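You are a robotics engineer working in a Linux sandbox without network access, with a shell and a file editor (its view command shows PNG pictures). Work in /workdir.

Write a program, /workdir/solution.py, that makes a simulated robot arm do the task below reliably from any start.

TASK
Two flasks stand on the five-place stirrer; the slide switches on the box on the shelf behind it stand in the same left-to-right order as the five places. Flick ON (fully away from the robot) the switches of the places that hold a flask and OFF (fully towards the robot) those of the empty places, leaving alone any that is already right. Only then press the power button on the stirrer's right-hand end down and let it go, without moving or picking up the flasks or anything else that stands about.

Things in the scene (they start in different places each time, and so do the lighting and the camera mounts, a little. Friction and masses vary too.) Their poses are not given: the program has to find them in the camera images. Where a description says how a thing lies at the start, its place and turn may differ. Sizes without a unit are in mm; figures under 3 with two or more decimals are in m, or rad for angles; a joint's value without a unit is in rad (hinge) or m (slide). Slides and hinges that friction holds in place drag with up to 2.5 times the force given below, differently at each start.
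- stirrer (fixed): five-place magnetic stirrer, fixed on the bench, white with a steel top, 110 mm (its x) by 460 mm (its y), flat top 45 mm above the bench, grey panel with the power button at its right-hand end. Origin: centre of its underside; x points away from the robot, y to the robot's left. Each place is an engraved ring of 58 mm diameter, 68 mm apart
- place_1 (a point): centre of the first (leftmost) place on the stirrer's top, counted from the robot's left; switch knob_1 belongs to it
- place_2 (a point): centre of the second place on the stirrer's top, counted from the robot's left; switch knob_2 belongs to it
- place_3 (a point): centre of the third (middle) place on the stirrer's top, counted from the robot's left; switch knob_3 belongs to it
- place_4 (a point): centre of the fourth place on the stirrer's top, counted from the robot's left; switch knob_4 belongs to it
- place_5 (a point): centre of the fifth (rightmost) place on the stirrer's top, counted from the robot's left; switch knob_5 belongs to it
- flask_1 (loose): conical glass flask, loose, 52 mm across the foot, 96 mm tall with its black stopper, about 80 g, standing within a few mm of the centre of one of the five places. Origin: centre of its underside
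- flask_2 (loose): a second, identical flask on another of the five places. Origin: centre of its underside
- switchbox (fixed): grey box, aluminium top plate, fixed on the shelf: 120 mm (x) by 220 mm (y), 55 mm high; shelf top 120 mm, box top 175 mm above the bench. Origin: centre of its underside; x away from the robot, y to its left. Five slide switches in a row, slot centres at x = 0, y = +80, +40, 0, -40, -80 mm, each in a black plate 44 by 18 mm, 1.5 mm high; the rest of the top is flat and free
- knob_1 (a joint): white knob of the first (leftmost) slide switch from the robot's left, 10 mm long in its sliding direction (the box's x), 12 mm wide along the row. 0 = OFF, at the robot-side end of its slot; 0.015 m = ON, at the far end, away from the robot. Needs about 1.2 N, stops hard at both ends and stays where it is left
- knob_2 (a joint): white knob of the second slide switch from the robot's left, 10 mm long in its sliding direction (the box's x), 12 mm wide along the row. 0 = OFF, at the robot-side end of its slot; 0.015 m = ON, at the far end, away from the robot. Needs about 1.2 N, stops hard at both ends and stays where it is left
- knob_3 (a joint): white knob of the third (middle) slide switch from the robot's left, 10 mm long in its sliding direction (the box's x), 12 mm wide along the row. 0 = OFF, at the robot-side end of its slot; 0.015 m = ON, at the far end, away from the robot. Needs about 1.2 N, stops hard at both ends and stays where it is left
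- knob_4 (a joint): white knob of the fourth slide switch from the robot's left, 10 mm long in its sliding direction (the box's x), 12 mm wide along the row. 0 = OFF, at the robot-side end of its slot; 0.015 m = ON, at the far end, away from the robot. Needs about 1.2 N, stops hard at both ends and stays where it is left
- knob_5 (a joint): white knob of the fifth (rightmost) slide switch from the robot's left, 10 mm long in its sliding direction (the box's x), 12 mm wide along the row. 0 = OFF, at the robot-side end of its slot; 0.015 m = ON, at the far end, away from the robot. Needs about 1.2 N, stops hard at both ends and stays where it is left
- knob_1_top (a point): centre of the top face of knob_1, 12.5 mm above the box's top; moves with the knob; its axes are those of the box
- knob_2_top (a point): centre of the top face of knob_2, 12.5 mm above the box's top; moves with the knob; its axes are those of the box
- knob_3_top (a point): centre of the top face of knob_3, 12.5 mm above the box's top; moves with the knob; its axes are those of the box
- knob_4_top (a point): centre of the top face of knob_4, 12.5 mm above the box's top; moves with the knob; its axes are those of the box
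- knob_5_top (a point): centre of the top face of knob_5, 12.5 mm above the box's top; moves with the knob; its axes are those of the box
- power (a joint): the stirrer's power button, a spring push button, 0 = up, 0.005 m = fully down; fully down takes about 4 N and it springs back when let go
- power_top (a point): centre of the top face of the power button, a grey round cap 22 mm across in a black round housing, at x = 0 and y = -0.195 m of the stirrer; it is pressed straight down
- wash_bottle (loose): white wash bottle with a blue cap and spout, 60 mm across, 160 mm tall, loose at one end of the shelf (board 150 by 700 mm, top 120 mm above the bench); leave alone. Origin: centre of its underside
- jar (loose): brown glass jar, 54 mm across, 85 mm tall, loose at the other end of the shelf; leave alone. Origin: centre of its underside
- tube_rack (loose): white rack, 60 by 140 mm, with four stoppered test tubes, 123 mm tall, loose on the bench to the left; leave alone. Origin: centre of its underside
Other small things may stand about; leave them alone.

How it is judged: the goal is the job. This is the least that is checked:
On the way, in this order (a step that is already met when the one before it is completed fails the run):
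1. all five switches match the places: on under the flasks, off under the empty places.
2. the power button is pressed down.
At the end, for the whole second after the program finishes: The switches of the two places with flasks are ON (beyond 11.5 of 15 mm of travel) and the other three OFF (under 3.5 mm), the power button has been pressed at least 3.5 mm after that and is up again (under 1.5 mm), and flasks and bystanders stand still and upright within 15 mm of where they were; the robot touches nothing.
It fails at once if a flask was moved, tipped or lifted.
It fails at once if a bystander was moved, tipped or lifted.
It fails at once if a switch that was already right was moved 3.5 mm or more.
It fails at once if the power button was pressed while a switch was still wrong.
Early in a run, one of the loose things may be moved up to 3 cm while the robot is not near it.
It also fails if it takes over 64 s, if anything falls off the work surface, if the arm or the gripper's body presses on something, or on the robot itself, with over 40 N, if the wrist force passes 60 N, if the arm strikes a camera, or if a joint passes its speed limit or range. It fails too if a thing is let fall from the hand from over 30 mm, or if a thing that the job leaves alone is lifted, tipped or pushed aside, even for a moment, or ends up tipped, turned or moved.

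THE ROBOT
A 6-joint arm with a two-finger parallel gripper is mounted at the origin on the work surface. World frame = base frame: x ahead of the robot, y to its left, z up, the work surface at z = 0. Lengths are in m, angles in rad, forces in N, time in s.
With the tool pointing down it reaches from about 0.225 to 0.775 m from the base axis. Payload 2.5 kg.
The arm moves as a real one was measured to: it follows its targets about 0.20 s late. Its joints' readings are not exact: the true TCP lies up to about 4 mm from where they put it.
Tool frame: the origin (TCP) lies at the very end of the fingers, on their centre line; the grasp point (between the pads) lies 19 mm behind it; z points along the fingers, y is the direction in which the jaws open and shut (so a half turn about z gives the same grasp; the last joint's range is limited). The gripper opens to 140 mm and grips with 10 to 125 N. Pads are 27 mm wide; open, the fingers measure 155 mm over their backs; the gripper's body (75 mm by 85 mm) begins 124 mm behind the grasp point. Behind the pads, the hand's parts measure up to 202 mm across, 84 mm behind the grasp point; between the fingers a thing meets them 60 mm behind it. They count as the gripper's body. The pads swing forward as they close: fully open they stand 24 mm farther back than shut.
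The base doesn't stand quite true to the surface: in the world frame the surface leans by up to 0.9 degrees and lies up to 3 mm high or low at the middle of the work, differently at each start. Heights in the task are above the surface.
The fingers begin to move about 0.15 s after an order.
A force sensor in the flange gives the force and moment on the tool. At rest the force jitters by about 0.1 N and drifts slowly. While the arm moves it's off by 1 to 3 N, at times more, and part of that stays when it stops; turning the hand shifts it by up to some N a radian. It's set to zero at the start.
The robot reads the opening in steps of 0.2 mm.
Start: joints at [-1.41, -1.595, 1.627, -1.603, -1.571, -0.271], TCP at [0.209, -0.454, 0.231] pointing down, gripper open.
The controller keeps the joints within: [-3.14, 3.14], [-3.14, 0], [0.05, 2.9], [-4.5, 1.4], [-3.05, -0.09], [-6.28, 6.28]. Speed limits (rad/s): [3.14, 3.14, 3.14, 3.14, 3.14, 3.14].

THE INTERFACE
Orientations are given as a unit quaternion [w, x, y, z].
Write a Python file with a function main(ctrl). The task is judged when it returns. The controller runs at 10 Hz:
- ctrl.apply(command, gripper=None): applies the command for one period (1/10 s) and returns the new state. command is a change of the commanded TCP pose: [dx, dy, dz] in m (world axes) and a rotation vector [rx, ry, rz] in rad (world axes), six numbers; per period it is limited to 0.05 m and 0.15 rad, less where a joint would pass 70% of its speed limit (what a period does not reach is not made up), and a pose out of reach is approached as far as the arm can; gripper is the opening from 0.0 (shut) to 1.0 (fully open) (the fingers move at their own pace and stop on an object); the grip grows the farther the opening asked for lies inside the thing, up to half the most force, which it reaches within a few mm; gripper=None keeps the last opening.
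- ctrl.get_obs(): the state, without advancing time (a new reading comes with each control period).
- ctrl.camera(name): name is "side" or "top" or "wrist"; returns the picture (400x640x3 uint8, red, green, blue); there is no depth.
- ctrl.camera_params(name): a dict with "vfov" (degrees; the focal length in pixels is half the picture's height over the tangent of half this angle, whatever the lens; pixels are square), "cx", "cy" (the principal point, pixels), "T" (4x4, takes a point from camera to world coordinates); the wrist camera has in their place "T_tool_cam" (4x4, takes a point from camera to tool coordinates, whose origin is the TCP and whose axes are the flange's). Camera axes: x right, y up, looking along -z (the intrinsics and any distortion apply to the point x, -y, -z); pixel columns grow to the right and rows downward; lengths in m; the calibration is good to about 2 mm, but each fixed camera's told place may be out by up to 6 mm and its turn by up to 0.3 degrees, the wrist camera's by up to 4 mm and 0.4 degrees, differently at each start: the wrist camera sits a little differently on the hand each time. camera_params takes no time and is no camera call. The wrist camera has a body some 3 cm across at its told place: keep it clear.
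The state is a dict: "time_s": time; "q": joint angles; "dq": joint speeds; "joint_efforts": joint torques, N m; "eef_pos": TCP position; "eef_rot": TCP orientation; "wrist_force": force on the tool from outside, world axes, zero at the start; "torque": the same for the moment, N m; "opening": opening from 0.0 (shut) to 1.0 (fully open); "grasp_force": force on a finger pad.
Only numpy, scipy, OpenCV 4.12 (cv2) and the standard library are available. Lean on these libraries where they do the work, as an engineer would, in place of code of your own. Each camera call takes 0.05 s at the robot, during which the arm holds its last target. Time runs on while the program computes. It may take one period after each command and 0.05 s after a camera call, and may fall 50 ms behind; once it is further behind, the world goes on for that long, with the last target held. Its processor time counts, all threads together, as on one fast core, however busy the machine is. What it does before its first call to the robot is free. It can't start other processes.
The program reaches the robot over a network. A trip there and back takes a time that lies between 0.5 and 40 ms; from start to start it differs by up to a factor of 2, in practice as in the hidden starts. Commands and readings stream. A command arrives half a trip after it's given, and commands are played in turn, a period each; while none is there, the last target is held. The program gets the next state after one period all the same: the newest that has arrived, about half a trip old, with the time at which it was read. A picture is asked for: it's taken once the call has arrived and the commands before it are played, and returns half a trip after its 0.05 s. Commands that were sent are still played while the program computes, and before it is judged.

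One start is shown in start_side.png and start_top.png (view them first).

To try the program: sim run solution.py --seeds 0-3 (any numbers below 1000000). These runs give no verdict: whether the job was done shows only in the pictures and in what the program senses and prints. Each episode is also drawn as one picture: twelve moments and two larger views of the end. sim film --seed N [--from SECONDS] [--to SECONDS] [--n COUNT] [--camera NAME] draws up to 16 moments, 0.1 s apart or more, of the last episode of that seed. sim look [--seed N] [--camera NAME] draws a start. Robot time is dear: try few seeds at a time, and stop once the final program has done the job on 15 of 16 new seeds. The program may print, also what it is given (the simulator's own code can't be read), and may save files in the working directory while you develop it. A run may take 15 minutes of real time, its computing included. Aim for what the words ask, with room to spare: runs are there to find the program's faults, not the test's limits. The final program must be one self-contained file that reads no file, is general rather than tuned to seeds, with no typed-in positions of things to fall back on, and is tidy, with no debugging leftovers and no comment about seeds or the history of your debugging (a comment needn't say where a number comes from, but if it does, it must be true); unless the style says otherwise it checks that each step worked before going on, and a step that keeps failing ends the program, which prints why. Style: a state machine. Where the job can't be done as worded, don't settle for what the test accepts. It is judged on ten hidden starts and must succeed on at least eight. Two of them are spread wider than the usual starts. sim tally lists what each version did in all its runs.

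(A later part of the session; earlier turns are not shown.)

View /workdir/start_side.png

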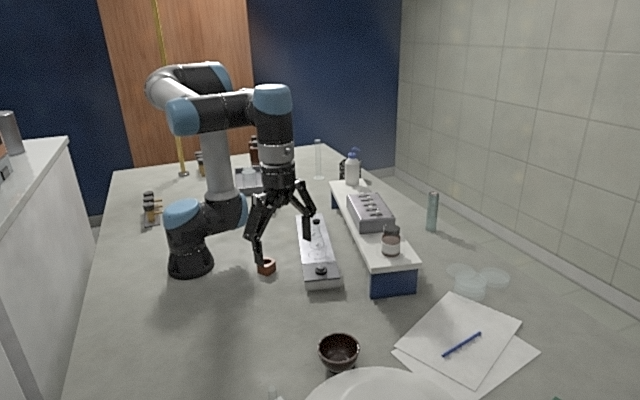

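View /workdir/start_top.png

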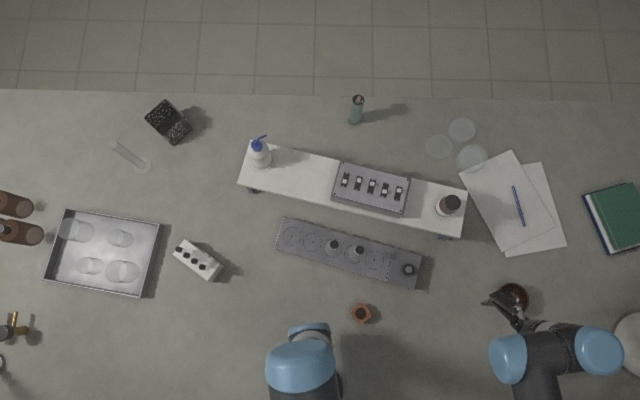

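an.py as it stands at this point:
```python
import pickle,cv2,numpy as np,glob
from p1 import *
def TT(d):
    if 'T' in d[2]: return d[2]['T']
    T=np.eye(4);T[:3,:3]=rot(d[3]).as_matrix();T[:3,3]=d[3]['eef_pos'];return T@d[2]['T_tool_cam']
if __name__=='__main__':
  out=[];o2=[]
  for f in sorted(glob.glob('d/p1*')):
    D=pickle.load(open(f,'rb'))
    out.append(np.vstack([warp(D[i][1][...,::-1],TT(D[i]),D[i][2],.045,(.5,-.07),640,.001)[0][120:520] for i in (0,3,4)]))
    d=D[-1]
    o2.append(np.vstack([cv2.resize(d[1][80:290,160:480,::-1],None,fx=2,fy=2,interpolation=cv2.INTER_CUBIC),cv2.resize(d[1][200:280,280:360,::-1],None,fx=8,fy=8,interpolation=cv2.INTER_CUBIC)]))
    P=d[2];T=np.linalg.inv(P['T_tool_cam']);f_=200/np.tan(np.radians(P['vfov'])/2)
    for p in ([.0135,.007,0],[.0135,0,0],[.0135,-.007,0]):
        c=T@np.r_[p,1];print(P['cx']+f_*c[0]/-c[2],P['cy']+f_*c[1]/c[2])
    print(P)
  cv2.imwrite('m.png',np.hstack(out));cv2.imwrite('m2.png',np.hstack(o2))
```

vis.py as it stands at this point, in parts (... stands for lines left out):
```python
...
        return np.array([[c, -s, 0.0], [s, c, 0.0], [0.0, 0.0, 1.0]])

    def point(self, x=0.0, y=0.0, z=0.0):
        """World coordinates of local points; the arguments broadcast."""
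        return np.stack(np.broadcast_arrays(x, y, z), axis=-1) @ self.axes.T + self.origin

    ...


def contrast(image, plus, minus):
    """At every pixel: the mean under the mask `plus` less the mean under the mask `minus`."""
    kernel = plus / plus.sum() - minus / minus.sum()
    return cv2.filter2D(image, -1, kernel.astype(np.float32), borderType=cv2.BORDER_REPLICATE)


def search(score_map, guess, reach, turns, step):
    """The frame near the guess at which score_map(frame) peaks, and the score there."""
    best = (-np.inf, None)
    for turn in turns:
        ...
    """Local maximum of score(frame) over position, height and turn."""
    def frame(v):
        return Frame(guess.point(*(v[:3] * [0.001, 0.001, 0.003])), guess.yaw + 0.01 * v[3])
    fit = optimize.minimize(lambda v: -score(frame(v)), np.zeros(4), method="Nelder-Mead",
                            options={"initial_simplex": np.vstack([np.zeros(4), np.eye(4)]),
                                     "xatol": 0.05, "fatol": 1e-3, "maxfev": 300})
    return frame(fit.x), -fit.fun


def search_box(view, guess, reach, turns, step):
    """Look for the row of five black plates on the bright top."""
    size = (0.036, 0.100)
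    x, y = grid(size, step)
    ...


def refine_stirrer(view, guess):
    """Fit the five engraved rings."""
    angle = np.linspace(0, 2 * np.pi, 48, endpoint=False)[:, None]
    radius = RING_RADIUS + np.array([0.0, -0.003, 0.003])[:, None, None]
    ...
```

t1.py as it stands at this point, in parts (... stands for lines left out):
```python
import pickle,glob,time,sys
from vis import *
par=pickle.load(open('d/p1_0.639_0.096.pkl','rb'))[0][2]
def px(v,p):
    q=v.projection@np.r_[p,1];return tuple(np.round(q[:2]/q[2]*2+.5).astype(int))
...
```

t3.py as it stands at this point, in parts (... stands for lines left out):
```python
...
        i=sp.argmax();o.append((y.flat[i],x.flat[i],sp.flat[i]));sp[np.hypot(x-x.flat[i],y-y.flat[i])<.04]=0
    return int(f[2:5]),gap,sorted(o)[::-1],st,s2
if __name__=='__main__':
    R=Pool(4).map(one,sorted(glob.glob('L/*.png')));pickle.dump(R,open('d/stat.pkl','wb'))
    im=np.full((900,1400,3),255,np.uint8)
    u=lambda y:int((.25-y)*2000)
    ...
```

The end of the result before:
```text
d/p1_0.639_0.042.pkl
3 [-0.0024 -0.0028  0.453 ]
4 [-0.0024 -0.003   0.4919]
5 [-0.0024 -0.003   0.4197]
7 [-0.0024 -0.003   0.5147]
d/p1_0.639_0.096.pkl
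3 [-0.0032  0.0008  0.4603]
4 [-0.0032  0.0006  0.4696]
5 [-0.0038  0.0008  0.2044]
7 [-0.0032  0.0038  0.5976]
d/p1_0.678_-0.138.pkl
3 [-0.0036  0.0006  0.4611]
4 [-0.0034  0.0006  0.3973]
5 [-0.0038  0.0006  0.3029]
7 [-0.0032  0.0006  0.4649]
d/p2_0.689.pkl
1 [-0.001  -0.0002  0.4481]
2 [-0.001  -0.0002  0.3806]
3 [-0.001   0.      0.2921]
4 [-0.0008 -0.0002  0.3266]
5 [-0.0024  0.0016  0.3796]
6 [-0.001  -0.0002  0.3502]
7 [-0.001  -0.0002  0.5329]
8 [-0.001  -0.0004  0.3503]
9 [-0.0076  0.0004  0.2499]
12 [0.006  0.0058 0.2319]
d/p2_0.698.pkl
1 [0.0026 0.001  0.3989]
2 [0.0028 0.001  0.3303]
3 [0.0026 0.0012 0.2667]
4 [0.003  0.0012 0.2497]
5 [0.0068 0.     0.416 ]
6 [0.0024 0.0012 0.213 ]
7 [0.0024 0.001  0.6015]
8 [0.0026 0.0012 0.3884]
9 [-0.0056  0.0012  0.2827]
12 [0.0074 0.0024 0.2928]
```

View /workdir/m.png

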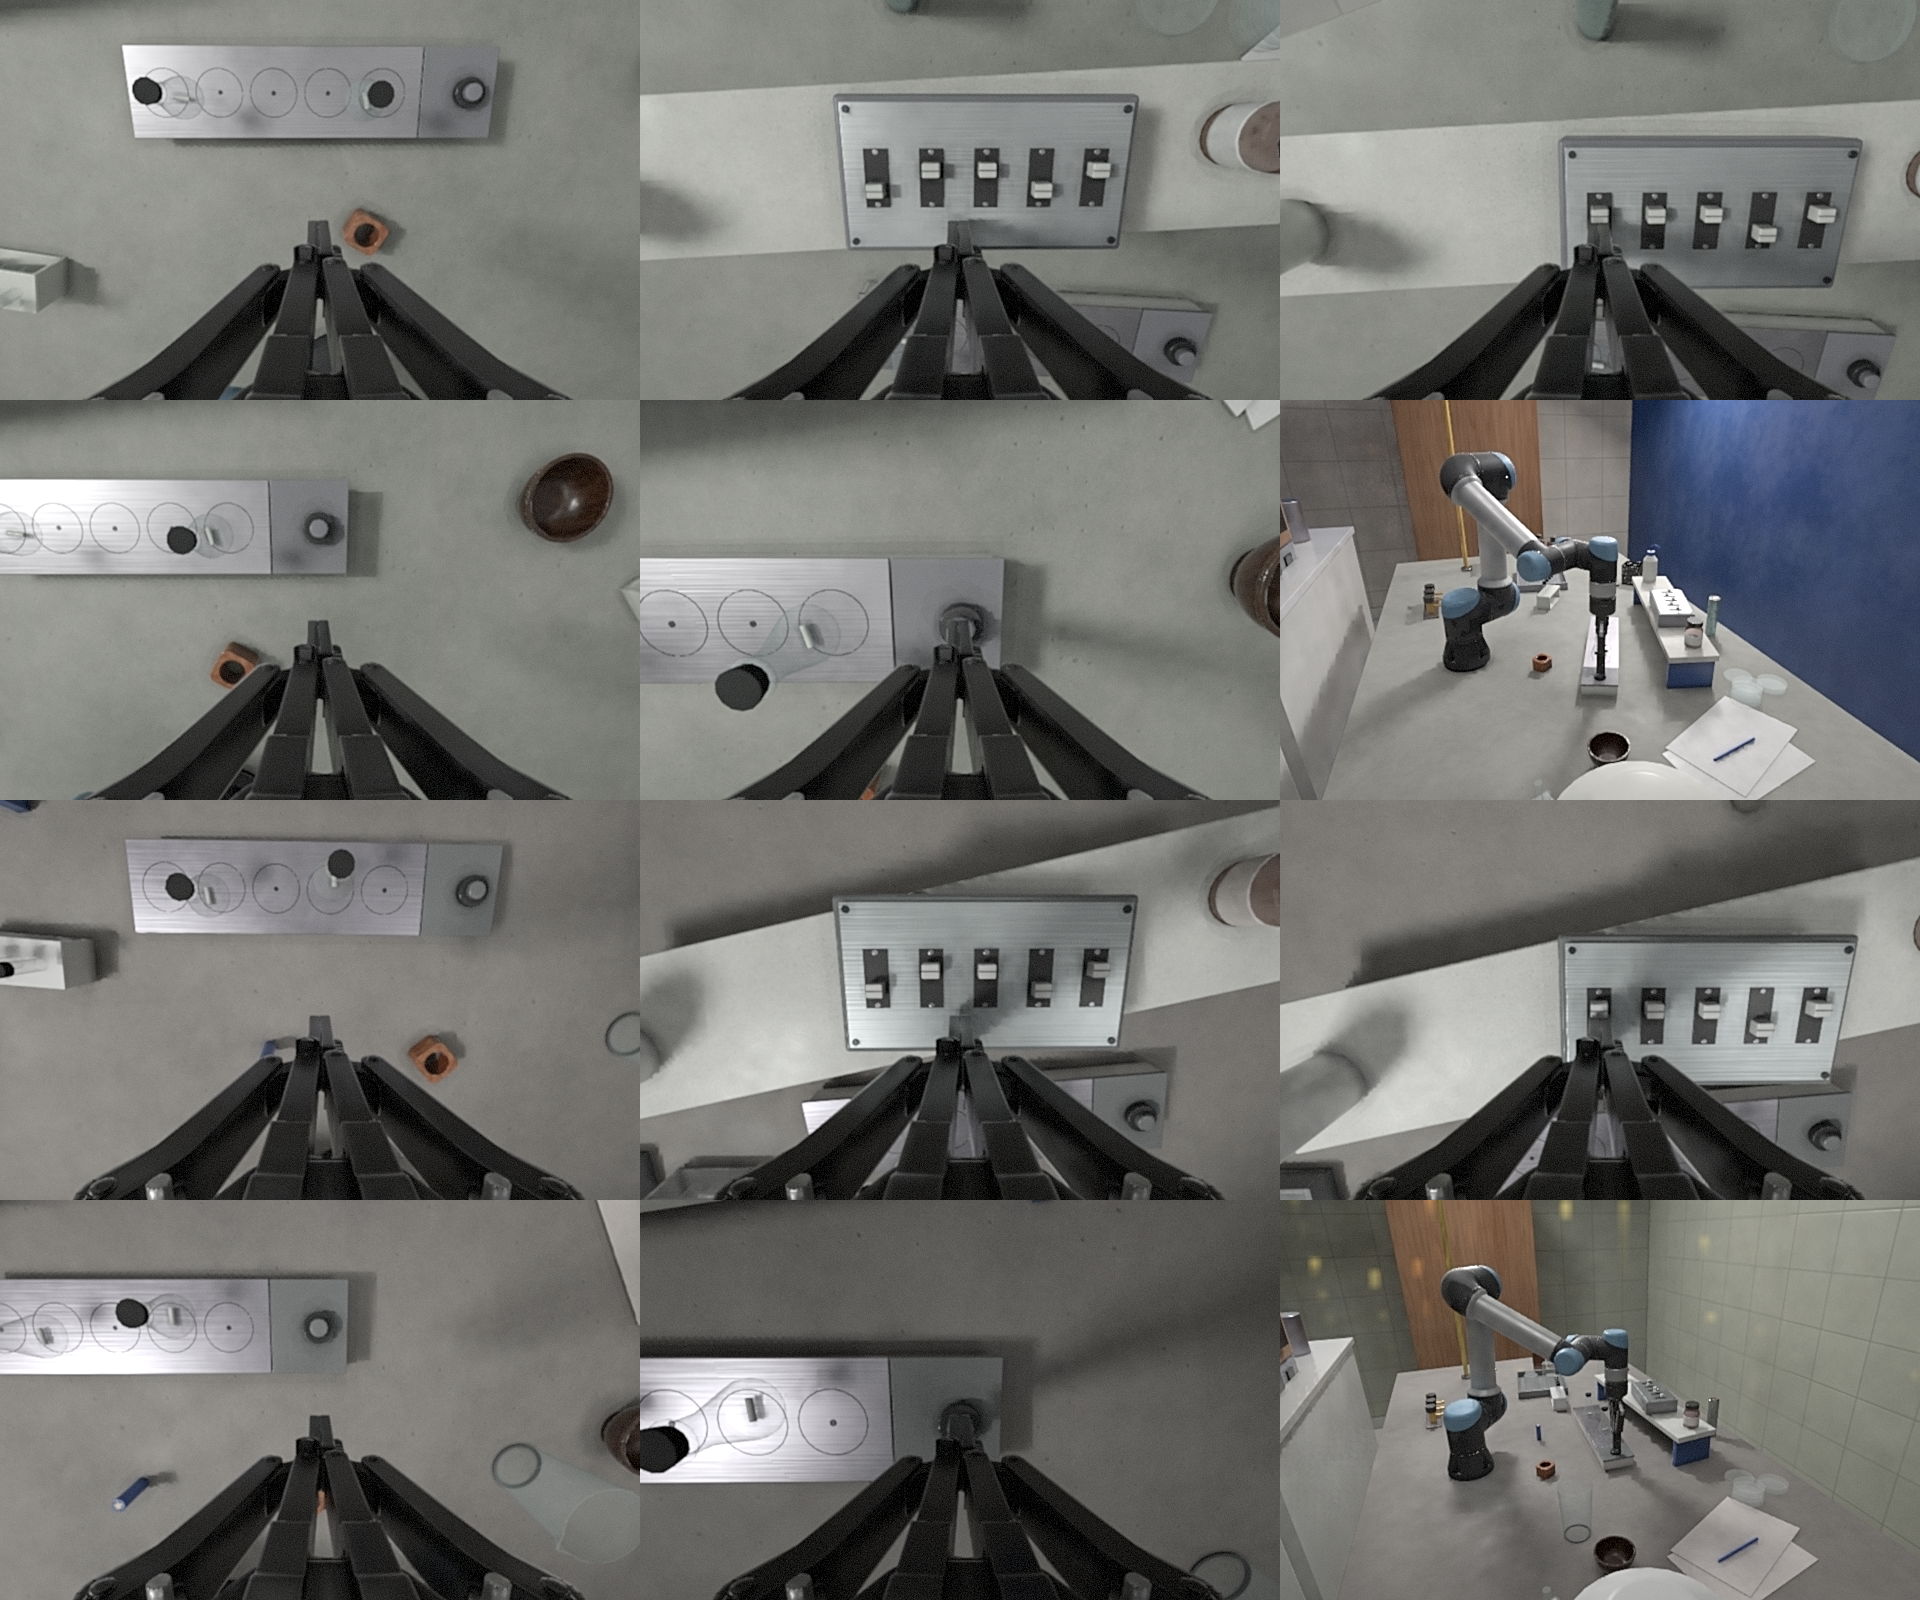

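```bash
cd /workdir; cat > solution.py <<'E'
"""Set five slide switches to match the flasks on a stirrer, then press its power button.

The top camera says roughly where things are; the wrist camera measures them. The shut
fingers are the only tool: each push runs until the force sensor feels the hard stop.
"""
from collections import Counter
from dataclasses import dataclass
from enum import Enum, auto

import cv2
import numpy as np
from scipy import ndimage, optimize
from scipy.spatial.transform import Rotation

cv2.setNumThreads(1)

UP = np.array([0.0, 0.0, 1.0])

# Switch box, in its own frame with z = 0 on its top.
BOX_TOP = 0.175
BOX_HALF = (0.060, 0.110)
SLOT_Y = np.array([0.08, 0.04, 0.0, -0.04, -0.08])
PLATE_HALF = (0.022, 0.009)
PLATE_TOP = 0.0015
KNOB_HALF = 0.005
KNOB_TOP = 0.0125
TRAVEL = 0.015

# Shelf, in a frame on its top front edge.
SHELF_TOP = 0.120
SHELF_DEPTH = 0.150
SHELF_THICKNESS = 0.020
BOTTLE_HEIGHT = 0.160

# Stirrer, in its own frame with z = 0 on its top.
STIRRER_TOP = 0.045
STIRRER_HALF = (0.055, 0.230)
PLACE_PITCH = 0.068
PLACE_Y = 0.185 - PLACE_PITCH * np.arange(5)
RING_RADIUS = 0.029
PANEL_Y = -0.137
BUTTON_Y = -0.195
BUTTON_TOP = 0.016
BUTTON_TRAVEL = 0.005
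HOUSING_RADIUS = 0.018
FLASK_HEIGHT = 0.096
STOPPER_Z = 0.091
STOPPER_RADIUS = 0.012

# The shut hand, in the tool frame.
TIP_HALF = (0.0135, 0.0075)
TIP_EDGE_X = 0.0123     # where the tip's outline shows in the wrist picture
HAND_PROFILE = np.array([   # distance behind the tip, half size along x, half size along y
    [0.000, 0.0135, 0.0075], [0.055, 0.0135, 0.0075], [0.065, 0.020, 0.020], [0.080, 0.020, 0.030],
    [0.135, 0.020, 0.056], [0.143, 0.043, 0.064], [0.240, 0.043, 0.064]])
WRIST_BEHIND_TIP = 0.345

# Motion.
PERIOD = 0.1
SPEED = 0.40            # m/s at the peak of a move
ACCELERATION = 1.2      # m/s^2
TURN_RATE = 1.3         # rad/s
CREEP = 0.0004          # m per period when a hard stop is near
BUMP_FORCE = 18.0       # N: more than this in a free move is a collision
STOP_FORCE = 7.5        # N: well over what a knob or the button's spring resists with
TRANSIT_Z = 0.31        # above everything on the bench and the shelf
LOOK_Z = 0.245
MIN_RADIUS = 0.28
MIN_WRIST_RADIUS = 0.22
PUSH_HEIGHT = 0.0055    # the tip above the box while it pushes a knob
HOP_HEIGHT = 0.023      # ... and while it passes over the knobs
HOVER = 0.007           # the tip above the button before the press

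KNOB_TOLERANCE = 0.0022
ATTEMPTS = 3


class StepFailed(Exception):
    """A step's own check did not pass."""


def require(condition, reason):
    if not condition:
        raise StepFailed(reason)


# ---------------------------------------------------------------------------- geometry

@dataclass
class Frame:
    """An origin, a turn about the vertical and a small lean about the frame's own x."""
    origin: np.ndarray
    yaw: float
    roll: float = 0.0

    @property
    def axes(self):
        return Rotation.from_euler("ZX", [self.yaw, self.roll]).as_matrix()

    def point(self, x=0.0, y=0.0, z=0.0):
        """World coordinates of local points; the arguments broadcast."""
        return np.stack(np.broadcast_arrays(x, y, z), axis=-1) @ self.axes.T + self.origin

    def local(self, point):
        return (point - self.origin) @ self.axes


def pointing_down(yaw):
    """The tool upright, with the wrist camera on the side that yaw points to."""
    return Rotation.from_euler("ZX", [yaw, np.pi])


def grid(half, step):
    return np.meshgrid(*(step * np.arange(-round(h / step), round(h / step) + 1) for h in half),
                       indexing="ij")


def turns(half_degrees, step_degrees):
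    return np.radians(np.arange(-half_degrees, half_degrees + step_degrees / 2, step_degrees))


# ------------------------------------------------------------------------------ vision

class View:
    """A picture as log brightness, so that contrasts hardly depend on the lighting."""

    def __init__(self, rgb, params, camera_pose):
        self.image = np.log(cv2.cvtColor(rgb, cv2.COLOR_RGB2GRAY).astype(np.float32) + 10)
        f = rgb.shape[0] / 2 / np.tan(np.radians(params["vfov"]) / 2)
        intrinsics = np.array([[f, 0, params["cx"]], [0, f, params["cy"]], [0, 0, 1]])
        self.projection = intrinsics @ np.diag([1, -1, -1]) @ np.linalg.inv(camera_pose)[:3]

    def sample(self, points):
        p = points @ self.projection[:, :3].T + self.projection[:, 3]
        return ndimage.map_coordinates(self.image, [p[..., 1] / p[..., 2], p[..., 0] / p[..., 2]],
                                       order=1, mode="nearest")

    def plan(self, frame, z, half, step):
        """The plane at height z of the frame, laid out like grid(half, step)."""
        rows, cols = (round(h / step) for h in half)
        to_world = np.zeros((4, 3))
        to_world[:3, :2] = step * frame.axes[:, [1, 0]]
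        to_world[:, 2] = [*frame.point(-rows * step, -cols * step, z), 1.0]
        return cv2.warpPerspective(self.image, self.projection @ to_world, (2 * cols + 1, 2 * rows + 1),
                                   flags=cv2.INTER_LINEAR | cv2.WARP_INVERSE_MAP,
                                   borderMode=cv2.BORDER_REPLICATE)


def contrast(image, plus, minus):
    """At every pixel: the mean under the mask `plus` less the mean under the mask `minus`."""
    kernel = plus / plus.sum() - minus / minus.sum()
    return cv2.filter2D(image, -1, kernel.astype(np.float32), borderType=cv2.BORDER_REPLICATE)


def dark_spots(plan, radius, step):
    """At every pixel: how much darker a disc is than the darkest quarter of its surroundings."""
    x, y = grid((2 * radius, 2 * radius), step)
    r = np.hypot(x, y)
    around = (r > 1.3 * radius) & (r < 1.8 * radius)
    return np.min([contrast(plan, around & quarter, r < 0.85 * radius)
                   for quarter in (x > abs(y), -x > abs(y), y > abs(x), -y > abs(x))], axis=0)


def search(score_map, guess, reach, angles, step):
    """The frame near the guess at which score_map(frame) peaks, and the score there."""
    x, y = grid(reach, step)
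    best_frame, best_score = None, -np.inf
    for angle in angles:
        frame = Frame(guess.origin, guess.yaw + angle)
        scores = score_map(frame)
        r, c = (np.array(scores.shape) - x.shape) // 2
        scores = scores[r:r + x.shape[0], c:c + x.shape[1]]
        i = scores.argmax()
        if scores.flat[i] > best_score:
            best_frame, best_score = Frame(frame.point(x.flat[i], y.flat[i]), frame.yaw), scores.flat[i]
    return best_frame, best_score


def refine(score, guess, with_roll=False):
    """The local maximum of score(frame) over position, height, turn and, if asked, lean."""
    def frame(v):
        return Frame(guess.point(*(v[:3] * [0.001, 0.001, 0.003])), guess.yaw + 0.005 * v[3],
                     0.01 * v[4] if with_roll else 0.0)
    n = 5 if with_roll else 4
    fit = optimize.minimize(lambda v: -score(frame(v)), np.zeros(n), method="Nelder-Mead",
                            options={"initial_simplex": np.vstack([np.zeros(n), np.eye(n)]),
                                     "xatol": 0.03, "fatol": 1e-3, "maxfev": 400})
    return frame(fit.x), -fit.fun


def search_box(view, guess, reach, angles, step):
    """Look for the row of five black plates on the bright top."""
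    size = (0.036, 0.100)
    x, y = grid(size, step)
    row = abs(x) < PLATE_HALF[0]
    plates = row & (abs(y[..., None] - SLOT_Y).min(axis=-1) < PLATE_HALF[1])

    def score_map(frame):
        plan = view.plan(frame, PLATE_TOP, np.add(reach, size), step)
        return np.minimum(contrast(plan, row & ~plates, plates), contrast(plan, ~row, plates))
    return search(score_map, guess, reach, angles, step)


def refine_box(view, guess):
    """Fit the plates' outlines where neither the knobs nor the screws lie across them."""
    hx, hy = PLATE_HALF
    corners = [(sx, sy) for sx in (-1, 1) for sy in (-1, 1)]
    outline = [(sx * hx, sy * y, sx, 0) for sx, sy in corners for y in (0.004, 0.0055, 0.007)]
    outline += [(sx * x, sy * hy, 0, sy) for sx, sy in corners for x in (0.016, 0.018, 0.020)]
    x, y, out_x, out_y = np.array(outline).T[..., None]
    gap = np.array([-0.0012, -0.0005, 0.0005, 0.0012])[:, None, None]

    def score(frame):
        v = view.sample(frame.point(x + gap * out_x, SLOT_Y + y + gap * out_y, PLATE_TOP))
        return v[2:].mean() - v[:2].mean()
    return refine(score, guess)


def read_knobs(view, box):
    """Each knob's travel from OFF, and how clearly its white top stands out from its plate."""
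    travels = np.arange(-0.003, TRAVEL + 0.003, 0.0001)
    off_knob, on_knob = [-0.0062, -0.0055, 0.0055, 0.0062], [-0.0045, -0.0035, 0.0035, 0.0045]
    x = (travels - TRAVEL / 2)[:, None, None] + np.array(off_knob + on_knob)[:, None]
    scores = []
    for slot in SLOT_Y:
        v = view.sample(box.point(x, slot + np.linspace(-0.003, 0.003, 5), KNOB_TOP))
        scores.append(v[:, 4:].mean(axis=(1, 2)) - v[:, :4].mean(axis=(1, 2)))
    return travels[np.argmax(scores, axis=1)], np.max(scores, axis=1)


def search_shelf(view, guess, reach, angles, step):
    """Look for the white board's two long edges on either side of the box."""
    size = (SHELF_DEPTH + 0.008, 0.24)
    x, y = grid(size, step)
    past_edge = np.where(abs(y) > 0.13, abs(x - SHELF_DEPTH / 2) - SHELF_DEPTH / 2, np.inf)
    inside, outside = abs(past_edge + 0.0035) < 0.003, abs(past_edge - 0.0035) < 0.003

    def score_map(frame):
        return contrast(view.plan(frame, 0.0, np.add((reach, 0.0), size), step), inside, outside)
    return search(score_map, guess, (reach, 0.0), angles, step)


def search_stirrer(view, guess, reach, angles, step):
    """Look for the stirrer by its rings, edges and button; the shelf may hide one end."""
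    size = np.add(STIRRER_HALF, 0.012)
    half = np.add(reach, size)
    x, y = grid(size, step)
    off_ring = abs(np.hypot(x[..., None], y[..., None] - PLACE_Y).min(axis=-1) - RING_RADIUS)
    off_side = np.where(abs(y) < STIRRER_HALF[1], abs(abs(x) - STIRRER_HALF[0]), np.inf)
    off_end = np.where(abs(x) < STIRRER_HALF[0] - 0.006,
                       abs(y[..., None] - [STIRRER_HALF[1], PANEL_Y, -STIRRER_HALF[1]]).min(axis=-1), np.inf)

    def along(line_distance, feature):
        return contrast(np.minimum(feature, 1.0), line_distance <= 0.7 * step,
                        (line_distance > 2 * step) & (line_distance < 0.012))

    def score_map(frame):
        plan = view.plan(frame, 0.0, half, step)
        grooves = cv2.morphologyEx(plan, cv2.MORPH_BLACKHAT, np.ones((3, 3)))
        slope_x, slope_y = (abs(cv2.Sobel(plan, -1, *order, scale=1 / 8)) for order in ((0, 1), (1, 0)))
        housing = ndimage.maximum_filter(dark_spots(plan, HOUSING_RADIUS, step), 3)
        return (3 * along(off_ring, grooves / 0.08) + along(off_side, slope_x / 0.06)
                + 1.5 * along(off_end, slope_y / 0.06)
                + np.roll(np.clip(housing, 0.0, 0.3), -round(BUTTON_Y / step), axis=1))
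    return search(score_map, guess, reach, angles, step)


def refine_stirrer(view, guess):
    """Fit the five engraved rings."""
    angle = np.linspace(0, 2 * np.pi, 96, endpoint=False)[:, None]
    radius = RING_RADIUS + np.array([0.0, -0.0025, 0.0025])[:, None, None]
    x, y = radius * np.cos(angle), PLACE_Y + radius * np.sin(angle)

    def score(frame):
        on, inside, outside = view.sample(frame.point(x, y))
        return np.clip(np.minimum(inside, outside) - on, -0.05, 0.3).mean()
    return refine(score, guess, with_roll=True)


def find_stoppers(view, stirrer, shelf, around):
    """The clearest black stopper in each given stretch of the row, or the next clearest if
    that one is taken: their (x, y) on the stirrer, and the weaker contrast."""
    half, step = (0.07, 0.25), 0.001
    x, y = grid(half, step)
    plan = view.plan(stirrer, STOPPER_Z, half, step)
    spots = dark_spots(plan, STOPPER_RADIUS, step)
    free = (abs(x) < 0.045) & (shelf.local(stirrer.point(x, y))[..., 0] < 0)
    centres, scores = [], []
    for low, high in around:
        i = np.where(free & (y > low) & (y < high), spots, -np.inf).argmax()
        distance = np.hypot(x - x.flat[i], y - y.flat[i])
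        darkness = 1 - (plan - np.median(plan[distance < 0.7 * STOPPER_RADIUS])) / max(spots.flat[i], 0.1)
        weight = np.clip(2 * darkness - 0.5, 0, 1) * (distance < 1.5 * STOPPER_RADIUS)
        centres.append([np.average(x, weights=weight), np.average(y, weights=weight)])
        scores.append(spots.flat[i])
        free &= distance > 0.04
    return np.array(centres), min(scores)


def find_tip(views):
    """How far the fingertip shows from its known place, in wrist views given in the tool frame."""
    dx, dy = grid((0.008, 0.008), 0.0002)
    across, behind, gap = np.linspace(-0.006, 0.006, 7), np.linspace(-0.025, -0.004, 7), 0.0007

    def edge(view, x, y, z, out_x, out_y):
        outside, inside = (view.sample(np.stack(np.broadcast_arrays(
            dx[..., None] + x + s * out_x, dy[..., None] + y + s * out_y, z), axis=-1)) for s in (gap, -gap))
        return np.clip(outside - inside, -0.5, 0.5).mean(axis=-1)

    scores = np.mean([edge(view, TIP_EDGE_X, across, 0.0, 1, 0)
                      + edge(view, TIP_EDGE_X, TIP_HALF[1], behind, 0, 1)
                      + edge(view, TIP_EDGE_X, -TIP_HALF[1], behind, 0, -1) for view in views], axis=0) / 3
    i = scores.argmax()
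    return np.array([dx.flat[i], dy.flat[i], 0.0]), scores.flat[i]


def nearest_places(flasks):
    return abs(flasks[:, 1:] - PLACE_Y).argmin(axis=1)


# ---------------------------------------------------------------- planning of the press

def block_distance(points, low, high):
    """Distance of points from an axis-aligned block, negative inside it."""
    beyond = np.maximum(np.subtract(low, points), np.subtract(points, high))
    return np.linalg.norm(np.maximum(beyond, 0), axis=-1) + np.minimum(beyond.max(axis=-1), 0)


def hand_surface():
    behind = np.arange(0.0, HAND_PROFILE[-1, 0], 0.003)[:, None]
    half_x, half_y = (np.interp(behind, HAND_PROFILE[:, 0], HAND_PROFILE[:, k]) for k in (1, 2))
    u, v = grid((1.0, 1.0), 0.25)
    rim = np.maximum(abs(u), abs(v)) == 1
    return np.stack(np.broadcast_arrays(half_x * u[rim], half_y * v[rim], -behind), axis=-1).reshape(-1, 3)


def clearance(points, stirrer, flasks, box, shelf):
    """Least distance from the board, the space above it, the box and the flasks."""
    on_shelf, on_stirrer = shelf.local(points), stirrer.local(points)
    gaps = [block_distance(on_shelf, (0, -1, -SHELF_THICKNESS), (SHELF_DEPTH, 1, 0)),
            block_distance(on_shelf, (0.005, -1, 0), (SHELF_DEPTH, 1, BOTTLE_HEIGHT)),
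            block_distance(box.local(points), (-BOX_HALF[0], -BOX_HALF[1], SHELF_TOP - BOX_TOP), (*BOX_HALF, 0))]
    radius = np.interp(on_stirrer[:, 2], (0.02, 0.07), (0.026, 0.014))
    for flask in flasks:
        gaps.append(np.maximum(np.linalg.norm(on_stirrer[:, :2] - flask, axis=1) - radius,
                               on_stirrer[:, 2] - FLASK_HEIGHT))
    return np.min(gaps)


def plan_press(stirrer, flasks, box, shelf):
    """The TCP position at which the tip meets the button, the orientation and the clearance.

    The fingers' thin side faces the shelf. The hand stands upright if there is room, else it
    leans away from the shelf as little as will do and presses with the tip's lower edge.
    """
    cap = stirrer.point(0.0, BUTTON_Y, BUTTON_TOP)
    forward, left = Frame(cap, shelf.yaw).axes.T[:2]
    hand = hand_surface()
    options = []
    for lean in np.radians([0, 15, 25, 35, 45]):
        rotation = Rotation.from_rotvec(-lean * left) * pointing_down(shelf.yaw - np.pi / 2)
        position = cap - 0.003 * forward - rotation.apply([0.0, TIP_HALF[1], 0.0]) if lean else cap
        wrist = position - rotation.apply([0.0, 0.0, WRIST_BEHIND_TIP]) - stand_off(position, shelf) * forward
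        if lean and np.hypot(*wrist[:2]) < MIN_WRIST_RADIUS:
            break
        room = min(clearance(position + rise * UP + rotation.apply(hand), stirrer, flasks, box, shelf)
                   for rise in (HOVER, -BUTTON_TRAVEL))
        options.append((position, rotation, room))
    return max(options, key=lambda option: min(option[2], 0.015))


def stand_off(position, shelf):
    """How far in front of a position the tip must come down to pass the shelf's edge."""
    return max(0.0, shelf.local(position)[0] + 0.035)


# --------------------------------------------------------------------------------- arm

class Arm:
    """Keeps the commanded pose, moves it smoothly and watches the wrist force."""

    def __init__(self, ctrl):
        self.ctrl = ctrl
        self.obs = ctrl.get_obs()
        self.position, self.rotation = self.measured_pose()
        self.camera = ctrl.camera_params("wrist")
        self.mount = np.array(self.camera["T_tool_cam"])

    def measured_pose(self):
        return np.array(self.obs["eef_pos"]), Rotation.from_quat(self.obs["eef_rot"], scalar_first=True)

    @property
    def force(self):
        return np.array(self.obs["wrist_force"])

    def command(self, position, rotation):
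        turn = (rotation * self.rotation.inv()).as_rotvec()
        self.obs = self.ctrl.apply(np.concatenate([position - self.position, turn]), gripper=0.0)
        self.position, self.rotation = position, rotation

    def hold(self, periods):
        for _ in range(periods):
            self.command(self.position, self.rotation)

    def move(self, position, rotation=None, speed=SPEED, pause=2):
        """A straight move that backs off and fails if the hand runs into something."""
        start, start_rotation, start_force = self.position, self.rotation, self.force
        turn = np.zeros(3) if rotation is None else (rotation * start_rotation.inv()).as_rotvec()
        length, angle = np.linalg.norm(position - start), np.linalg.norm(turn)
        duration = max(1.5 * length / speed, np.sqrt(6 * length / ACCELERATION), 1.5 * angle / TURN_RATE, PERIOD)
        count = int(np.ceil(duration / PERIOD))
        limit = BUMP_FORCE + 10 * angle     # turning the hand shifts the sensor's zero
        for i in range(1, count + pause + 1):
            t = min(i / count, 1.0)
            s = t * t * (3 - 2 * t)
            self.command(start + s * (position - start), Rotation.from_rotvec(s * turn) * start_rotation)
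            if np.linalg.norm(self.force - start_force) > limit:
                here, facing = self.measured_pose()
                self.command(here - 0.003 * (position - start) / max(length, 1e-6), facing)
                self.hold(3)
                raise StepFailed("the hand ran into something")

    def go(self, position, rotation=None, speed=SPEED):
        """A move that ends at rest and is checked for arrival."""
        for _ in range(2):
            self.move(position, rotation, speed)
            for _ in range(8):
                if np.abs(self.obs["dq"]).max() < 0.008:
                    break
                self.hold(1)
            here, facing = self.measured_pose()
            if np.linalg.norm(here - position) < 0.0015 and (facing * self.rotation.inv()).magnitude() < 0.01:
                return
            rotation = self.rotation if rotation is None else rotation
            self.position, self.rotation = here, facing
        raise StepFailed(f"the arm can't reach {np.round(position, 3)}")

    def feel(self, direction, distance, zero, limit=STOP_FORCE, step=CREEP):
        """Creep until something resists with the limit; where that was, or None."""
        for _ in range(int(distance / step)):
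            self.command(self.position + step * direction, self.rotation)
            if (zero - self.force) @ direction > limit:
                contact = self.measured_pose()[0]
                self.command(contact - 0.001 * direction, self.rotation)
                return contact
        return None

    def look(self):
        """The wrist picture in the world frame and in the tool frame."""
        rgb = self.ctrl.camera("wrist")
        self.obs = self.ctrl.get_obs()
        position, rotation = self.measured_pose()
        tool = np.eye(4)
        tool[:3, :3], tool[:3, 3] = rotation.as_matrix(), position
        return View(rgb, self.camera, tool @ self.mount), View(rgb, self.camera, self.mount)

    def rise(self, height):
        if self.position[2] < height - 0.002:
            self.move(np.append(self.position[:2], height), pause=1)


# ----------------------------------------------------------------------- state machine

class State(Enum):
    SURVEY = auto()
    FIND_TIP = auto()
    MEASURE_BOX = auto()
    TOUCH_BOX = auto()
    READ_FLASKS = auto()
    SET_SWITCH = auto()
    CHECK_SWITCHES = auto()
    CHECK_FLASKS = auto()
    PRESS_BUTTON = auto()
    DONE = auto()


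class Job:
    """One method per state; each returns the next state or raises StepFailed."""

    def __init__(self, ctrl):
        self.ctrl = ctrl
        self.arm = Arm(ctrl)
        self.box = self.shelf = self.stirrer = None
        self.knobs = None       # travel of each knob from OFF, as last seen
        self.flasks = None      # (x, y) of the two flasks on the stirrer
        self.pending = []       # switches still to be pushed
        self.pushes = Counter()
        self.failures = Counter()

    def run(self):
        state = State.SURVEY
        while state is not State.DONE:
            try:
                state = getattr(self, state.name.lower())()
            except StepFailed as failure:
                self.failures[state] += 1
                print(f"{state.name}: {failure}")
                if self.failures[state] >= ATTEMPTS:
                    print(f"Giving up: {state.name} failed {ATTEMPTS} times.")
                    return
        print("Done: the switches match the flasks and the power button was pressed and let go.")

    def survey(self):
        """Find the box and the stirrer roughly, anywhere in reach ahead of the robot."""
        params = self.ctrl.camera_params("top")
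        view = View(self.ctrl.camera("top"), params, params["T"])
        ahead = np.array([0.55, 0.0, 0.0])
        self.box, score = search_box(view, Frame(ahead + BOX_TOP * UP, 0.0), (0.32, 0.36), turns(51, 3), 0.003)
        require(score > 0.15, "the switch box is not in the top picture")
        in_front = Frame(self.box.point(-0.19, 0.0, STIRRER_TOP - BOX_TOP), 0.0)
        self.stirrer, score = search_stirrer(view, in_front, (0.2, 0.3), turns(51, 3), 0.003)
        require(score > 0.7, "the stirrer is not in the top picture")
        return State.FIND_TIP

    def find_tip(self):
        """Correct the wrist camera's mount sideways by where it sees the fingertip."""
        arm = self.arm
        arm.rise(TRANSIT_Z)
        above = self.box_viewpoint()
        arm.move(np.append(above[:2], TRANSIT_Z), pointing_down(self.box.yaw), pause=0)
        require(arm.obs["opening"] < 0.02, "the fingers are not shut")
        views = [arm.look()[1]]
        arm.go(above)
        views.append(arm.look()[1])
        offset, score = find_tip(views)
        require(score > 0.1, "the fingertip does not show in the wrist picture")
        arm.mount[:3, 3] -= offset
        return State.MEASURE_BOX

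    def measure_box(self):
        view = self.look_at_box()
        edge = Frame(self.box.point(-SHELF_DEPTH / 2, 0.0, SHELF_TOP - BOX_TOP), self.box.yaw)
        edge, _ = search_shelf(view, edge, 0.04, turns(24, 1.5), 0.002)
        self.shelf, score = search_shelf(view, edge, 0.004, turns(1, 0.25), 0.001)
        require(score > 0.1, "the shelf's edges do not show")
        return State.TOUCH_BOX

    def touch_box(self):
        """Correct the camera's mount in height by touching a free spot of the box's top."""
        arm = self.arm
        spot = self.box.point(-0.042, SLOT_Y[1] / 2, 0.0)
        arm.go(spot + 0.008 * UP, pointing_down(self.box.yaw), speed=0.15)
        contact = arm.feel(-UP, 0.018, arm.force, limit=4.5, step=0.0006)
        arm.move(spot + HOP_HEIGHT * UP, pause=0)
        require(contact is not None and abs(contact[2] - spot[2]) < 0.007, "the box's top is not where it was seen")
        error = (contact[2] - spot[2]) * UP
        arm.mount[:3, 3] += arm.rotation.inv().apply(error)
        self.box.origin = self.box.origin + error
        self.shelf.origin = self.shelf.origin + error
        return State.READ_FLASKS

    def read_flasks(self):
        """A flask holds the place whose centre is nearest; a close call gets a look from right above."""
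        flasks = self.look_at_flasks()
        for k, (_, y) in enumerate(flasks):
            if abs(y - (PLACE_Y[1:] + PLACE_PITCH / 2)).min() < 0.005:
                view = self.look_at_stirrer(y)
                (flasks[k],), score = find_stoppers(view, self.stirrer, self.shelf, [(y - 0.01, y + 0.01)])
                require(score > 0.2, "a flask's stopper does not show from above")
        places = nearest_places(flasks)
        require(places[0] != places[1], "both flasks are nearest to the same place")
        for place, (x, y) in zip(places, flasks):
            print(f"Flask on place {place + 1}, {1000 * np.hypot(x, y - PLACE_Y[place]):.1f} mm from its centre.")
        self.flasks = flasks
        self.pending = self.wrong_switches()
        return State.SET_SWITCH if self.pending else State.CHECK_SWITCHES

    def set_switch(self):
        """Come down behind the next wrong knob and push it against its far stop."""
        arm, box, k = self.arm, self.box, self.pending[0]
        sign = 1.0 if self.wanted()[k] else -1.0
        direction = sign * box.axes[:, 0]
        at_stop = TRAVEL / 2 - KNOB_HALF - TIP_HALF[0]
        start = at_stop - TRAVEL - 0.006

        def point(ahead, height):
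            return box.point(sign * ahead, SLOT_Y[k], height)

        arm.rise(point(start, HOP_HEIGHT)[2])
        if arm.position[2] > point(start, HOP_HEIGHT + 0.01)[2]:
            arm.move(point(start, HOP_HEIGHT + 0.015), pointing_down(box.yaw), pause=1)
        else:
            arm.move(point(start, HOP_HEIGHT), pointing_down(box.yaw))
        arm.move(point(start, PUSH_HEIGHT), speed=0.06)
        zero = arm.force
        arm.move(point(at_stop - 0.0025, PUSH_HEIGHT), speed=0.04, pause=0)
        contact = arm.feel(direction, 0.008, zero)
        arm.move(arm.position - 0.003 * direction + (HOP_HEIGHT - PUSH_HEIGHT) * UP, pause=1)
        require(contact is not None, f"knob {k + 1} met no stop")
        self.pushes[k] += 1
        self.pending.pop(0)
        return State.SET_SWITCH if self.pending else State.CHECK_SWITCHES

    def check_switches(self):
        self.look_at_box()
        self.pending = self.wrong_switches()
        for k in self.pending:
            require(self.pushes[k] < ATTEMPTS, f"switch {k + 1} is still wrong after {ATTEMPTS} pushes")
        print("Knobs at", np.round(1000 * self.knobs, 1), "mm.")
        return State.SET_SWITCH if self.pending else State.CHECK_FLASKS

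    def check_flasks(self):
        """See that the flasks still stand where they were read, and measure the stirrer afresh."""
        moved = np.linalg.norm(self.look_at_flasks() - self.flasks, axis=1).max() > 0.008
        return State.READ_FLASKS if moved else State.PRESS_BUTTON

    def press_button(self):
        """Press to the stop, feel the spring follow the tip back up, and withdraw."""
        arm = self.arm
        position, rotation, room = plan_press(self.stirrer, self.flasks, self.box, self.shelf)
        require(room > 0.002, "the shelf leaves the hand no room to reach the power button")
        hover = position + HOVER * UP
        outside = hover - stand_off(position, self.shelf) * self.shelf.axes[:, 0]
        overhead = np.append(outside[:2], LOOK_Z)
        entry = outside + 0.015 * UP
        arm.rise(LOOK_Z)
        arm.go(overhead, rotation)
        try:
            arm.move(entry, speed=0.2, pause=1)
            arm.move(outside, speed=0.06, pause=0)
            arm.go(hover, speed=0.06)
            bottom = arm.feel(-UP, HOVER + BUTTON_TRAVEL + 0.010, arm.force, limit=9.0)
            require(bottom is not None, "the button met no stop")
            arm.move(bottom + 0.002 * UP, pause=5)
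            spring = arm.force[2]
            arm.move(hover, pause=5)
            spring -= arm.force[2]
        finally:
            arm.move(outside, speed=0.1, pause=1)
            arm.move(overhead)
        require(abs(position[2] - BUTTON_TRAVEL - bottom[2]) < 0.007 and spring > 0.8,
                "what the tip pressed on did not behave like the button")
        return State.DONE

    def wanted(self):
        return np.isin(np.arange(len(SLOT_Y)), nearest_places(self.flasks))

    def wrong_switches(self):
        return list(np.flatnonzero(abs(self.knobs - TRAVEL * self.wanted()) > KNOB_TOLERANCE))

    def viewpoint_shift(self):
        """After a failure the next picture is taken from a slightly different spot."""
        return 0.012 * (sum(self.failures.values()) % 3)

    def box_viewpoint(self):
        """The TCP position that puts the wrist camera above the row of switches."""
        return self.box.point(-self.arm.mount[0, 3], -self.viewpoint_shift(), 0.04)

    def look_at_box(self):
        self.arm.go(self.box_viewpoint(), pointing_down(self.box.yaw))
        view, _ = self.arm.look()
        box, _ = search_box(view, self.box, (0.024, 0.024), turns(4, 2), 0.0015)
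        box, score = refine_box(view, box)
        require(score > 0.2 and abs(box.origin[2] - BOX_TOP) < 0.025, "the switch plates do not show")
        knobs, clarity = read_knobs(view, box)
        require(clarity.min() > 0.2, "a knob does not show")
        self.box, self.knobs = box, knobs
        return view

    def look_at_stirrer(self, y):
        """Look from above the row at y, a little in front of it so as to see under the shelf."""
        arm = self.arm
        position = self.stirrer.point(-arm.mount[0, 3] - 0.03 + self.viewpoint_shift(), y)[:2]
        position *= max(1.0, MIN_RADIUS / np.linalg.norm(position))
        arm.go(np.append(position, LOOK_Z), pointing_down(self.stirrer.yaw))
        view, _ = arm.look()
        stirrer, _ = search_stirrer(view, self.stirrer, (0.03, 0.22), turns(4, 1), 0.002)
        stirrer, score = refine_stirrer(view, stirrer)
        require(score > 0.03 and abs(stirrer.origin[2] - STIRRER_TOP) < 0.02, "the stirrer's rings do not show")
        self.stirrer = stirrer
        return view

    def look_at_flasks(self):
        """The two flasks' (x, y) on the stirrer, the left one first."""
        expected = self.stirrer
        view = self.look_at_stirrer(0.0)
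        if abs(expected.local(self.stirrer.origin)[1]) > PLACE_PITCH / 2:
            view = self.look_at_stirrer(0.0)
        flasks, score = find_stoppers(view, self.stirrer, self.shelf, 2 * [(PANEL_Y, STIRRER_HALF[1])])
        require(score > 0.2, "two flasks do not show on the stirrer")
        return flasks[np.argsort(-flasks[:, 1])]


def main(ctrl):
    Job(ctrl).run()
E
cat > t5.py <<'E'
import pickle,glob,time
from solution import *
from an import TT
np.set_printoptions(precision=4,suppress=True,linewidth=200)
for f in sorted(glob.glob('d/p[12]*')):
    D=pickle.load(open(f,'rb'));V=[View(d[1],d[2],TT(d)) for d in D];print(f)
    t=time.time()
    box,s=search_box(V[0],Frame(np.array([.55,0,BOX_TOP]),0),(.32,.36),turns(51,3),.003)
    st,s2=search_stirrer(V[0],Frame(box.point(-.19,0,-.13),0),(.2,.3),turns(51,3),.003);print(s,s2,time.time()-t)
    v=V[5 if 'p1' in f else 2];t=time.time()
    box,_=search_box(v,box,(.024,.024),turns(4,2),.0015);box,s=refine_box(v,box)
    e=Frame(box.point(-.075,0,-.055),box.yaw);e,_=search_shelf(v,e,.04,turns(24,1.5),.002);e,s2=search_shelf(v,e,.004,turns(1,.25),.001);print(s,s2,box.local(e.origin),e.yaw-box.yaw,time.time()-t)
    for i in ((3,4) if 'p1' in f else (1,7)):
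        t=time.time()
        s1,sc=search_stirrer(V[i],st,(.03,.22),turns(4,1),.002);s1,sc2=refine_stirrer(V[i],s1)
        fl,s3=find_stoppers(V[i],s1,e,2*[(PANEL_Y,.23)]);fl=fl[np.argsort(-fl[:,1])]
        print('  ',s1.origin,round(np.degrees(s1.roll),2),'%.2f %.3f %.2f'%(sc,sc2,s3),fl.ravel()*1e3,'cam y',s1.local(TT(D[i])[:3,3])[1].round(3),round(time.time()-t,2))
    p,r,room=plan_press(s1,fl,box,e);print('  ',e.local(p),r.as_matrix()[:,2],r.as_matrix()[:,1],room)
E
OMP_NUM_THREADS=1 python3 t5.py
cat > t6.py <<'E'
import pickle,glob
from solution import *
from multiprocessing import Pool
import vis
par=pickle.load(open('d/p1_0.639_0.096.pkl','rb'))[0][2]
def one(f):
    v=View(cv2.imread(f)[...,::-1].copy(),par,par['T'])
    box,s=search_box(v,Frame(np.array([.55,0,BOX_TOP]),0),(.32,.36),turns(51,3),.003)
    st,s2=search_stirrer(v,Frame(box.point(-.19,0,-.13),0),(.2,.3),turns(51,3),.003)
    e=Frame(box.point(-.075,0,-.055),box.yaw);e,_=search_shelf(v,e,.04,turns(24,1.5),.002)
    fl,s3=find_stoppers(v,st,e,2*[(PANEL_Y,.23)])
    p,r,room=plan_press(st,fl,box,e)
    return s,s2,s3,st,box,-e.local(st.point(y=BUTTON_Y))[0],round(np.degrees(np.arccos(min(1,-r.as_matrix()[2,2])))),room,fl
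if __name__=='__main__':
    F=sorted(glob.glob('L/*.png'));R=Pool(4).map(one,F);O=pickle.load(open('d/stat.pkl','rb'))
    print('min',np.sort([r[:3] for r in R],axis=0)[:8].T.round(2))
    for f,r,o in zip(F,R,O):
        d=o[3].local(r[3].origin)
        if np.hypot(*d[:2])>.015 or r[2]<.3 or abs(o[3].yaw-r[3].yaw)>.06: print(f,d.round(3),round(o[3].yaw-r[3].yaw,2),np.round(r[:3],2))
    print(Counter(r[6] for r in R))
    print([(f[2:5],round(r[5]*1e3),r[6],round(r[7]*1e3)) for f,r in sorted(zip(F,R),key=lambda a:a[1][5])[:45]])
    print('tight',[(f[2:5],round(r[5]*1e3),r[6],round(r[7]*1e3)) for f,r in zip(F,R) if r[7]<.015])
    print('fl5',[(f[2:5],round(r[5]*1e3)) for f,r in zip(F,R) if r[8][:,1].min()<-.115])
    print('far',sorted([(round(np.hypot(*r[4].origin[:2]),2),f[2:5]) for f,r in zip(F,R)])[-5:],sorted([(round(np.hypot(*r[3].origin[:2]),2),f[2:5]) for f,r in zip(F,R)])[:5])
E
OMP_NUM_THREADS=1 python3 t6.py
```

```text
d/p1_0.639_0.042.pkl
0.4508408 2.3507097 1.6047875881195068
0.5088176727294922 0.63630605 [-0.065 -0.    -0.055] -0.00436332312998583 0.5146455764770508
   [ 0.4558 -0.0703  0.0478] 0.13 3.41 0.082 0.54 [  8.3401 170.8669  -7.7371 -89.0455] cam y 0.162 0.38
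   [ 0.4556 -0.071   0.0476] 0.15 3.45 0.135 0.22 [   8.5372  170.8044  -12.2263 -108.9846] cam y 0.163 0.39
   [-0.0945 -0.3592 -0.0576] [-0.  0. -1.] [-0.9482  0.3176  0.    ] 0.03554341719299819
d/p1_0.639_0.096.pkl
0.4798997 1.8461117 1.4866199493408203
0.7055072784423828 0.45217487 [-0.074  -0.0001 -0.055 ] -0.08290313946973066 0.4897022247314453
   [ 0.519  -0.1561  0.0482] 0.75 2.88 0.070 0.87 [ -6.5755  65.7156  -5.3293 -29.0367] cam y 0.176 0.38
   [ 0.519  -0.1571  0.0483] 1.02 3.11 0.126 0.49 [  -5.3722  -28.66    -32.6604 -109.8649] cam y 0.177 0.39
   [-0.1757 -0.3974 -0.0647] [-0. -0. -1.] [-0.9917 -0.1283  0.    ] 0.05067342262533593
d/p1_0.678_-0.138.pkl
0.40510482 2.0389764 1.4557576179504395
0.6435275077819824 0.5227019 [-0.071   0.0005 -0.055 ] 0.13089969389957473 0.47232770919799805
   [ 0.4947 -0.0772  0.0454] 0.3 3.18 0.074 0.90 [  7.4956  79.1875  10.2102 -40.6666] cam y 0.019 0.35
   [ 0.4943 -0.0773  0.0452] 0.34 3.21 0.125 0.88 [  7.5779  79.5547  10.1413 -40.7867] cam y 0.019 0.36
   [-0.0141 -0.1709 -0.0552] [ 0.4045 -0.1226 -0.9063] [-0.8674  0.2629 -0.4226] 0.017261886829794647
d/p2_0.689.pkl
0.39497542 2.027004 1.4502246379852295
0.6843037605285645 0.33634007 [-0.07    0.0003 -0.055 ] 0.056723200689815734 0.4728357791900635
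   [ 0.4377 -0.1277  0.0449] 0.57 3.46 0.141 0.88 [ -7.286  162.8518 -10.2325 -67.348 ] cam y 0.001 0.35
   [ 0.4366 -0.1288  0.0448] 0.75 3.56 0.135 0.08 [-10.9297  80.7939 -10.6389 -65.0587] cam y -0.186 0.36
   [-0.1979 -0.2655 -0.0648] [-0.  0. -1.] [-0.967   0.2549  0.    ] 0.07145391545694459
d/p2_0.698.pkl
0.46227872 2.321855 1.4914424419403076
0.7263789176940918 0.4276884 [-0.074   0.0002 -0.055 ] 0.22252947962927705 0.45007944107055664
   [0.485 0.033 0.045] 0.9 3.45 0.150 0.81 [ -9.6504 133.9451  13.5732 -23.4102] cam y 0.007 0.38
   [0.4848 0.0314 0.0454] 0.64 3.25 0.134 0.14 [ 12.8273 -22.1204  16.8    -67.5464] cam y -0.186 0.37
   [-0.1672 -0.1821 -0.0599] [-0. -0. -1.] [-0.9983 -0.0577  0.    ] 0.06531103988285314
min [[0.28 0.29 0.29 0.29 0.3  0.3  0.31 0.31]
 [1.22 1.3  1.3  1.32 1.39 1.48 1.5  1.51]
 [0.27 0.33 0.33 0.36 0.37 0.38 0.38 0.42]]
L/105.png [ 0.002 -0.135 -0.005] 0.01 [0.57 1.3  0.88]
L/110.png [ 0.001 -0.135 -0.016] -0.01 [0.56 2.31 0.92]
L/290.png [ 0.002 -0.001 -0.007] 0.01 [0.47 1.88 0.27]
Counter({0: 307, 15: 58, 45: 17, 25: 14, 35: 4})
[('497', -56, 45, -21), ('252', -42, 45, -10), ('436', -26, 45, -6), ('105', -22, 45, -4), ('304', -20, 35, -7), ('319', -9, 45, 3), ('247', -6, 45, 6), ('406', -4, 45, 7), ('375', -4, 45, 7), ('383', -3, 45, 8), ('454', 3, 45, 12), ('389', 3, 45, 12), ('394', 4, 45, 12), ('450', 5, 45, 13), ('297', 10, 45, 17), ('271', 10, 45, 17), ('433', 11, 45, 17), ('169', 11, 45, 18), ('306', 13, 35, 16), ('174', 13, 35, 16), ('475', 15, 35, 18), ('427', 17, 25, 16), ('461', 18, 25, 17), ('138', 19, 25, 18), ('182', 23, 25, 22), ('483', 24, 25, 23), ('480', 27, 25, 26), ('455', 33, 25, 31), ('150', 33, 25, 31), ('318', 34, 25, 32), ('317', 34, 25, 32), ('305', 35, 25, 29), ('246', 36, 25, 34), ('266', 37, 25, 35), ('183', 38, 25, 36), ('189', 41, 15, 17), ('467', 41, 15, 17), ('401', 44, 15, 21), ('453', 45, 15, 21), ('411', 46, 15, 22), ('124', 46, 15, 23), ('440', 49, 15, 25), ('498', 50, 15, 26), ('262', 50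, 15, 26), ('379', 51, 15, 27)]
tight [('105', -22, 45, -4), ('247', -6, 45, 6), ('252', -42, 45, -10), ('304', -20, 35, -7), ('319', -9, 45, 3), ('375', -4, 45, 7), ('383', -3, 45, 8), ('389', 3, 45, 12), ('394', 4, 45, 12), ('406', -4, 45, 7), ('436', -26, 45, -6), ('450', 5, 45, 13), ('454', 3, 45, 12), ('497', -56, 45, -21)]
fl5 [('106', 70), ('122', 171), ('140', 95), ('190', 140), ('197', 215), ('209', 89), ('239', 83), ('250', 70), ('255', 131), ('275', 60), ('306', 13), ('423', 141), ('424', 79), ('426', 52), ('439', 115), ('445', 156), ('466', 140)]
far [(np.float64(0.71), '347'), (np.float64(0.71), '387'), (np.float64(0.71), '421'), (np.float64(0.71), '499'), (np.float64(0.72), '480')] [(np.float64(0.39), '150'), (np.float64(0.41), '130'), (np.float64(0.41), '132'), (np.float64(0.41), '143'), (np.float64(0.41), '162')]
```

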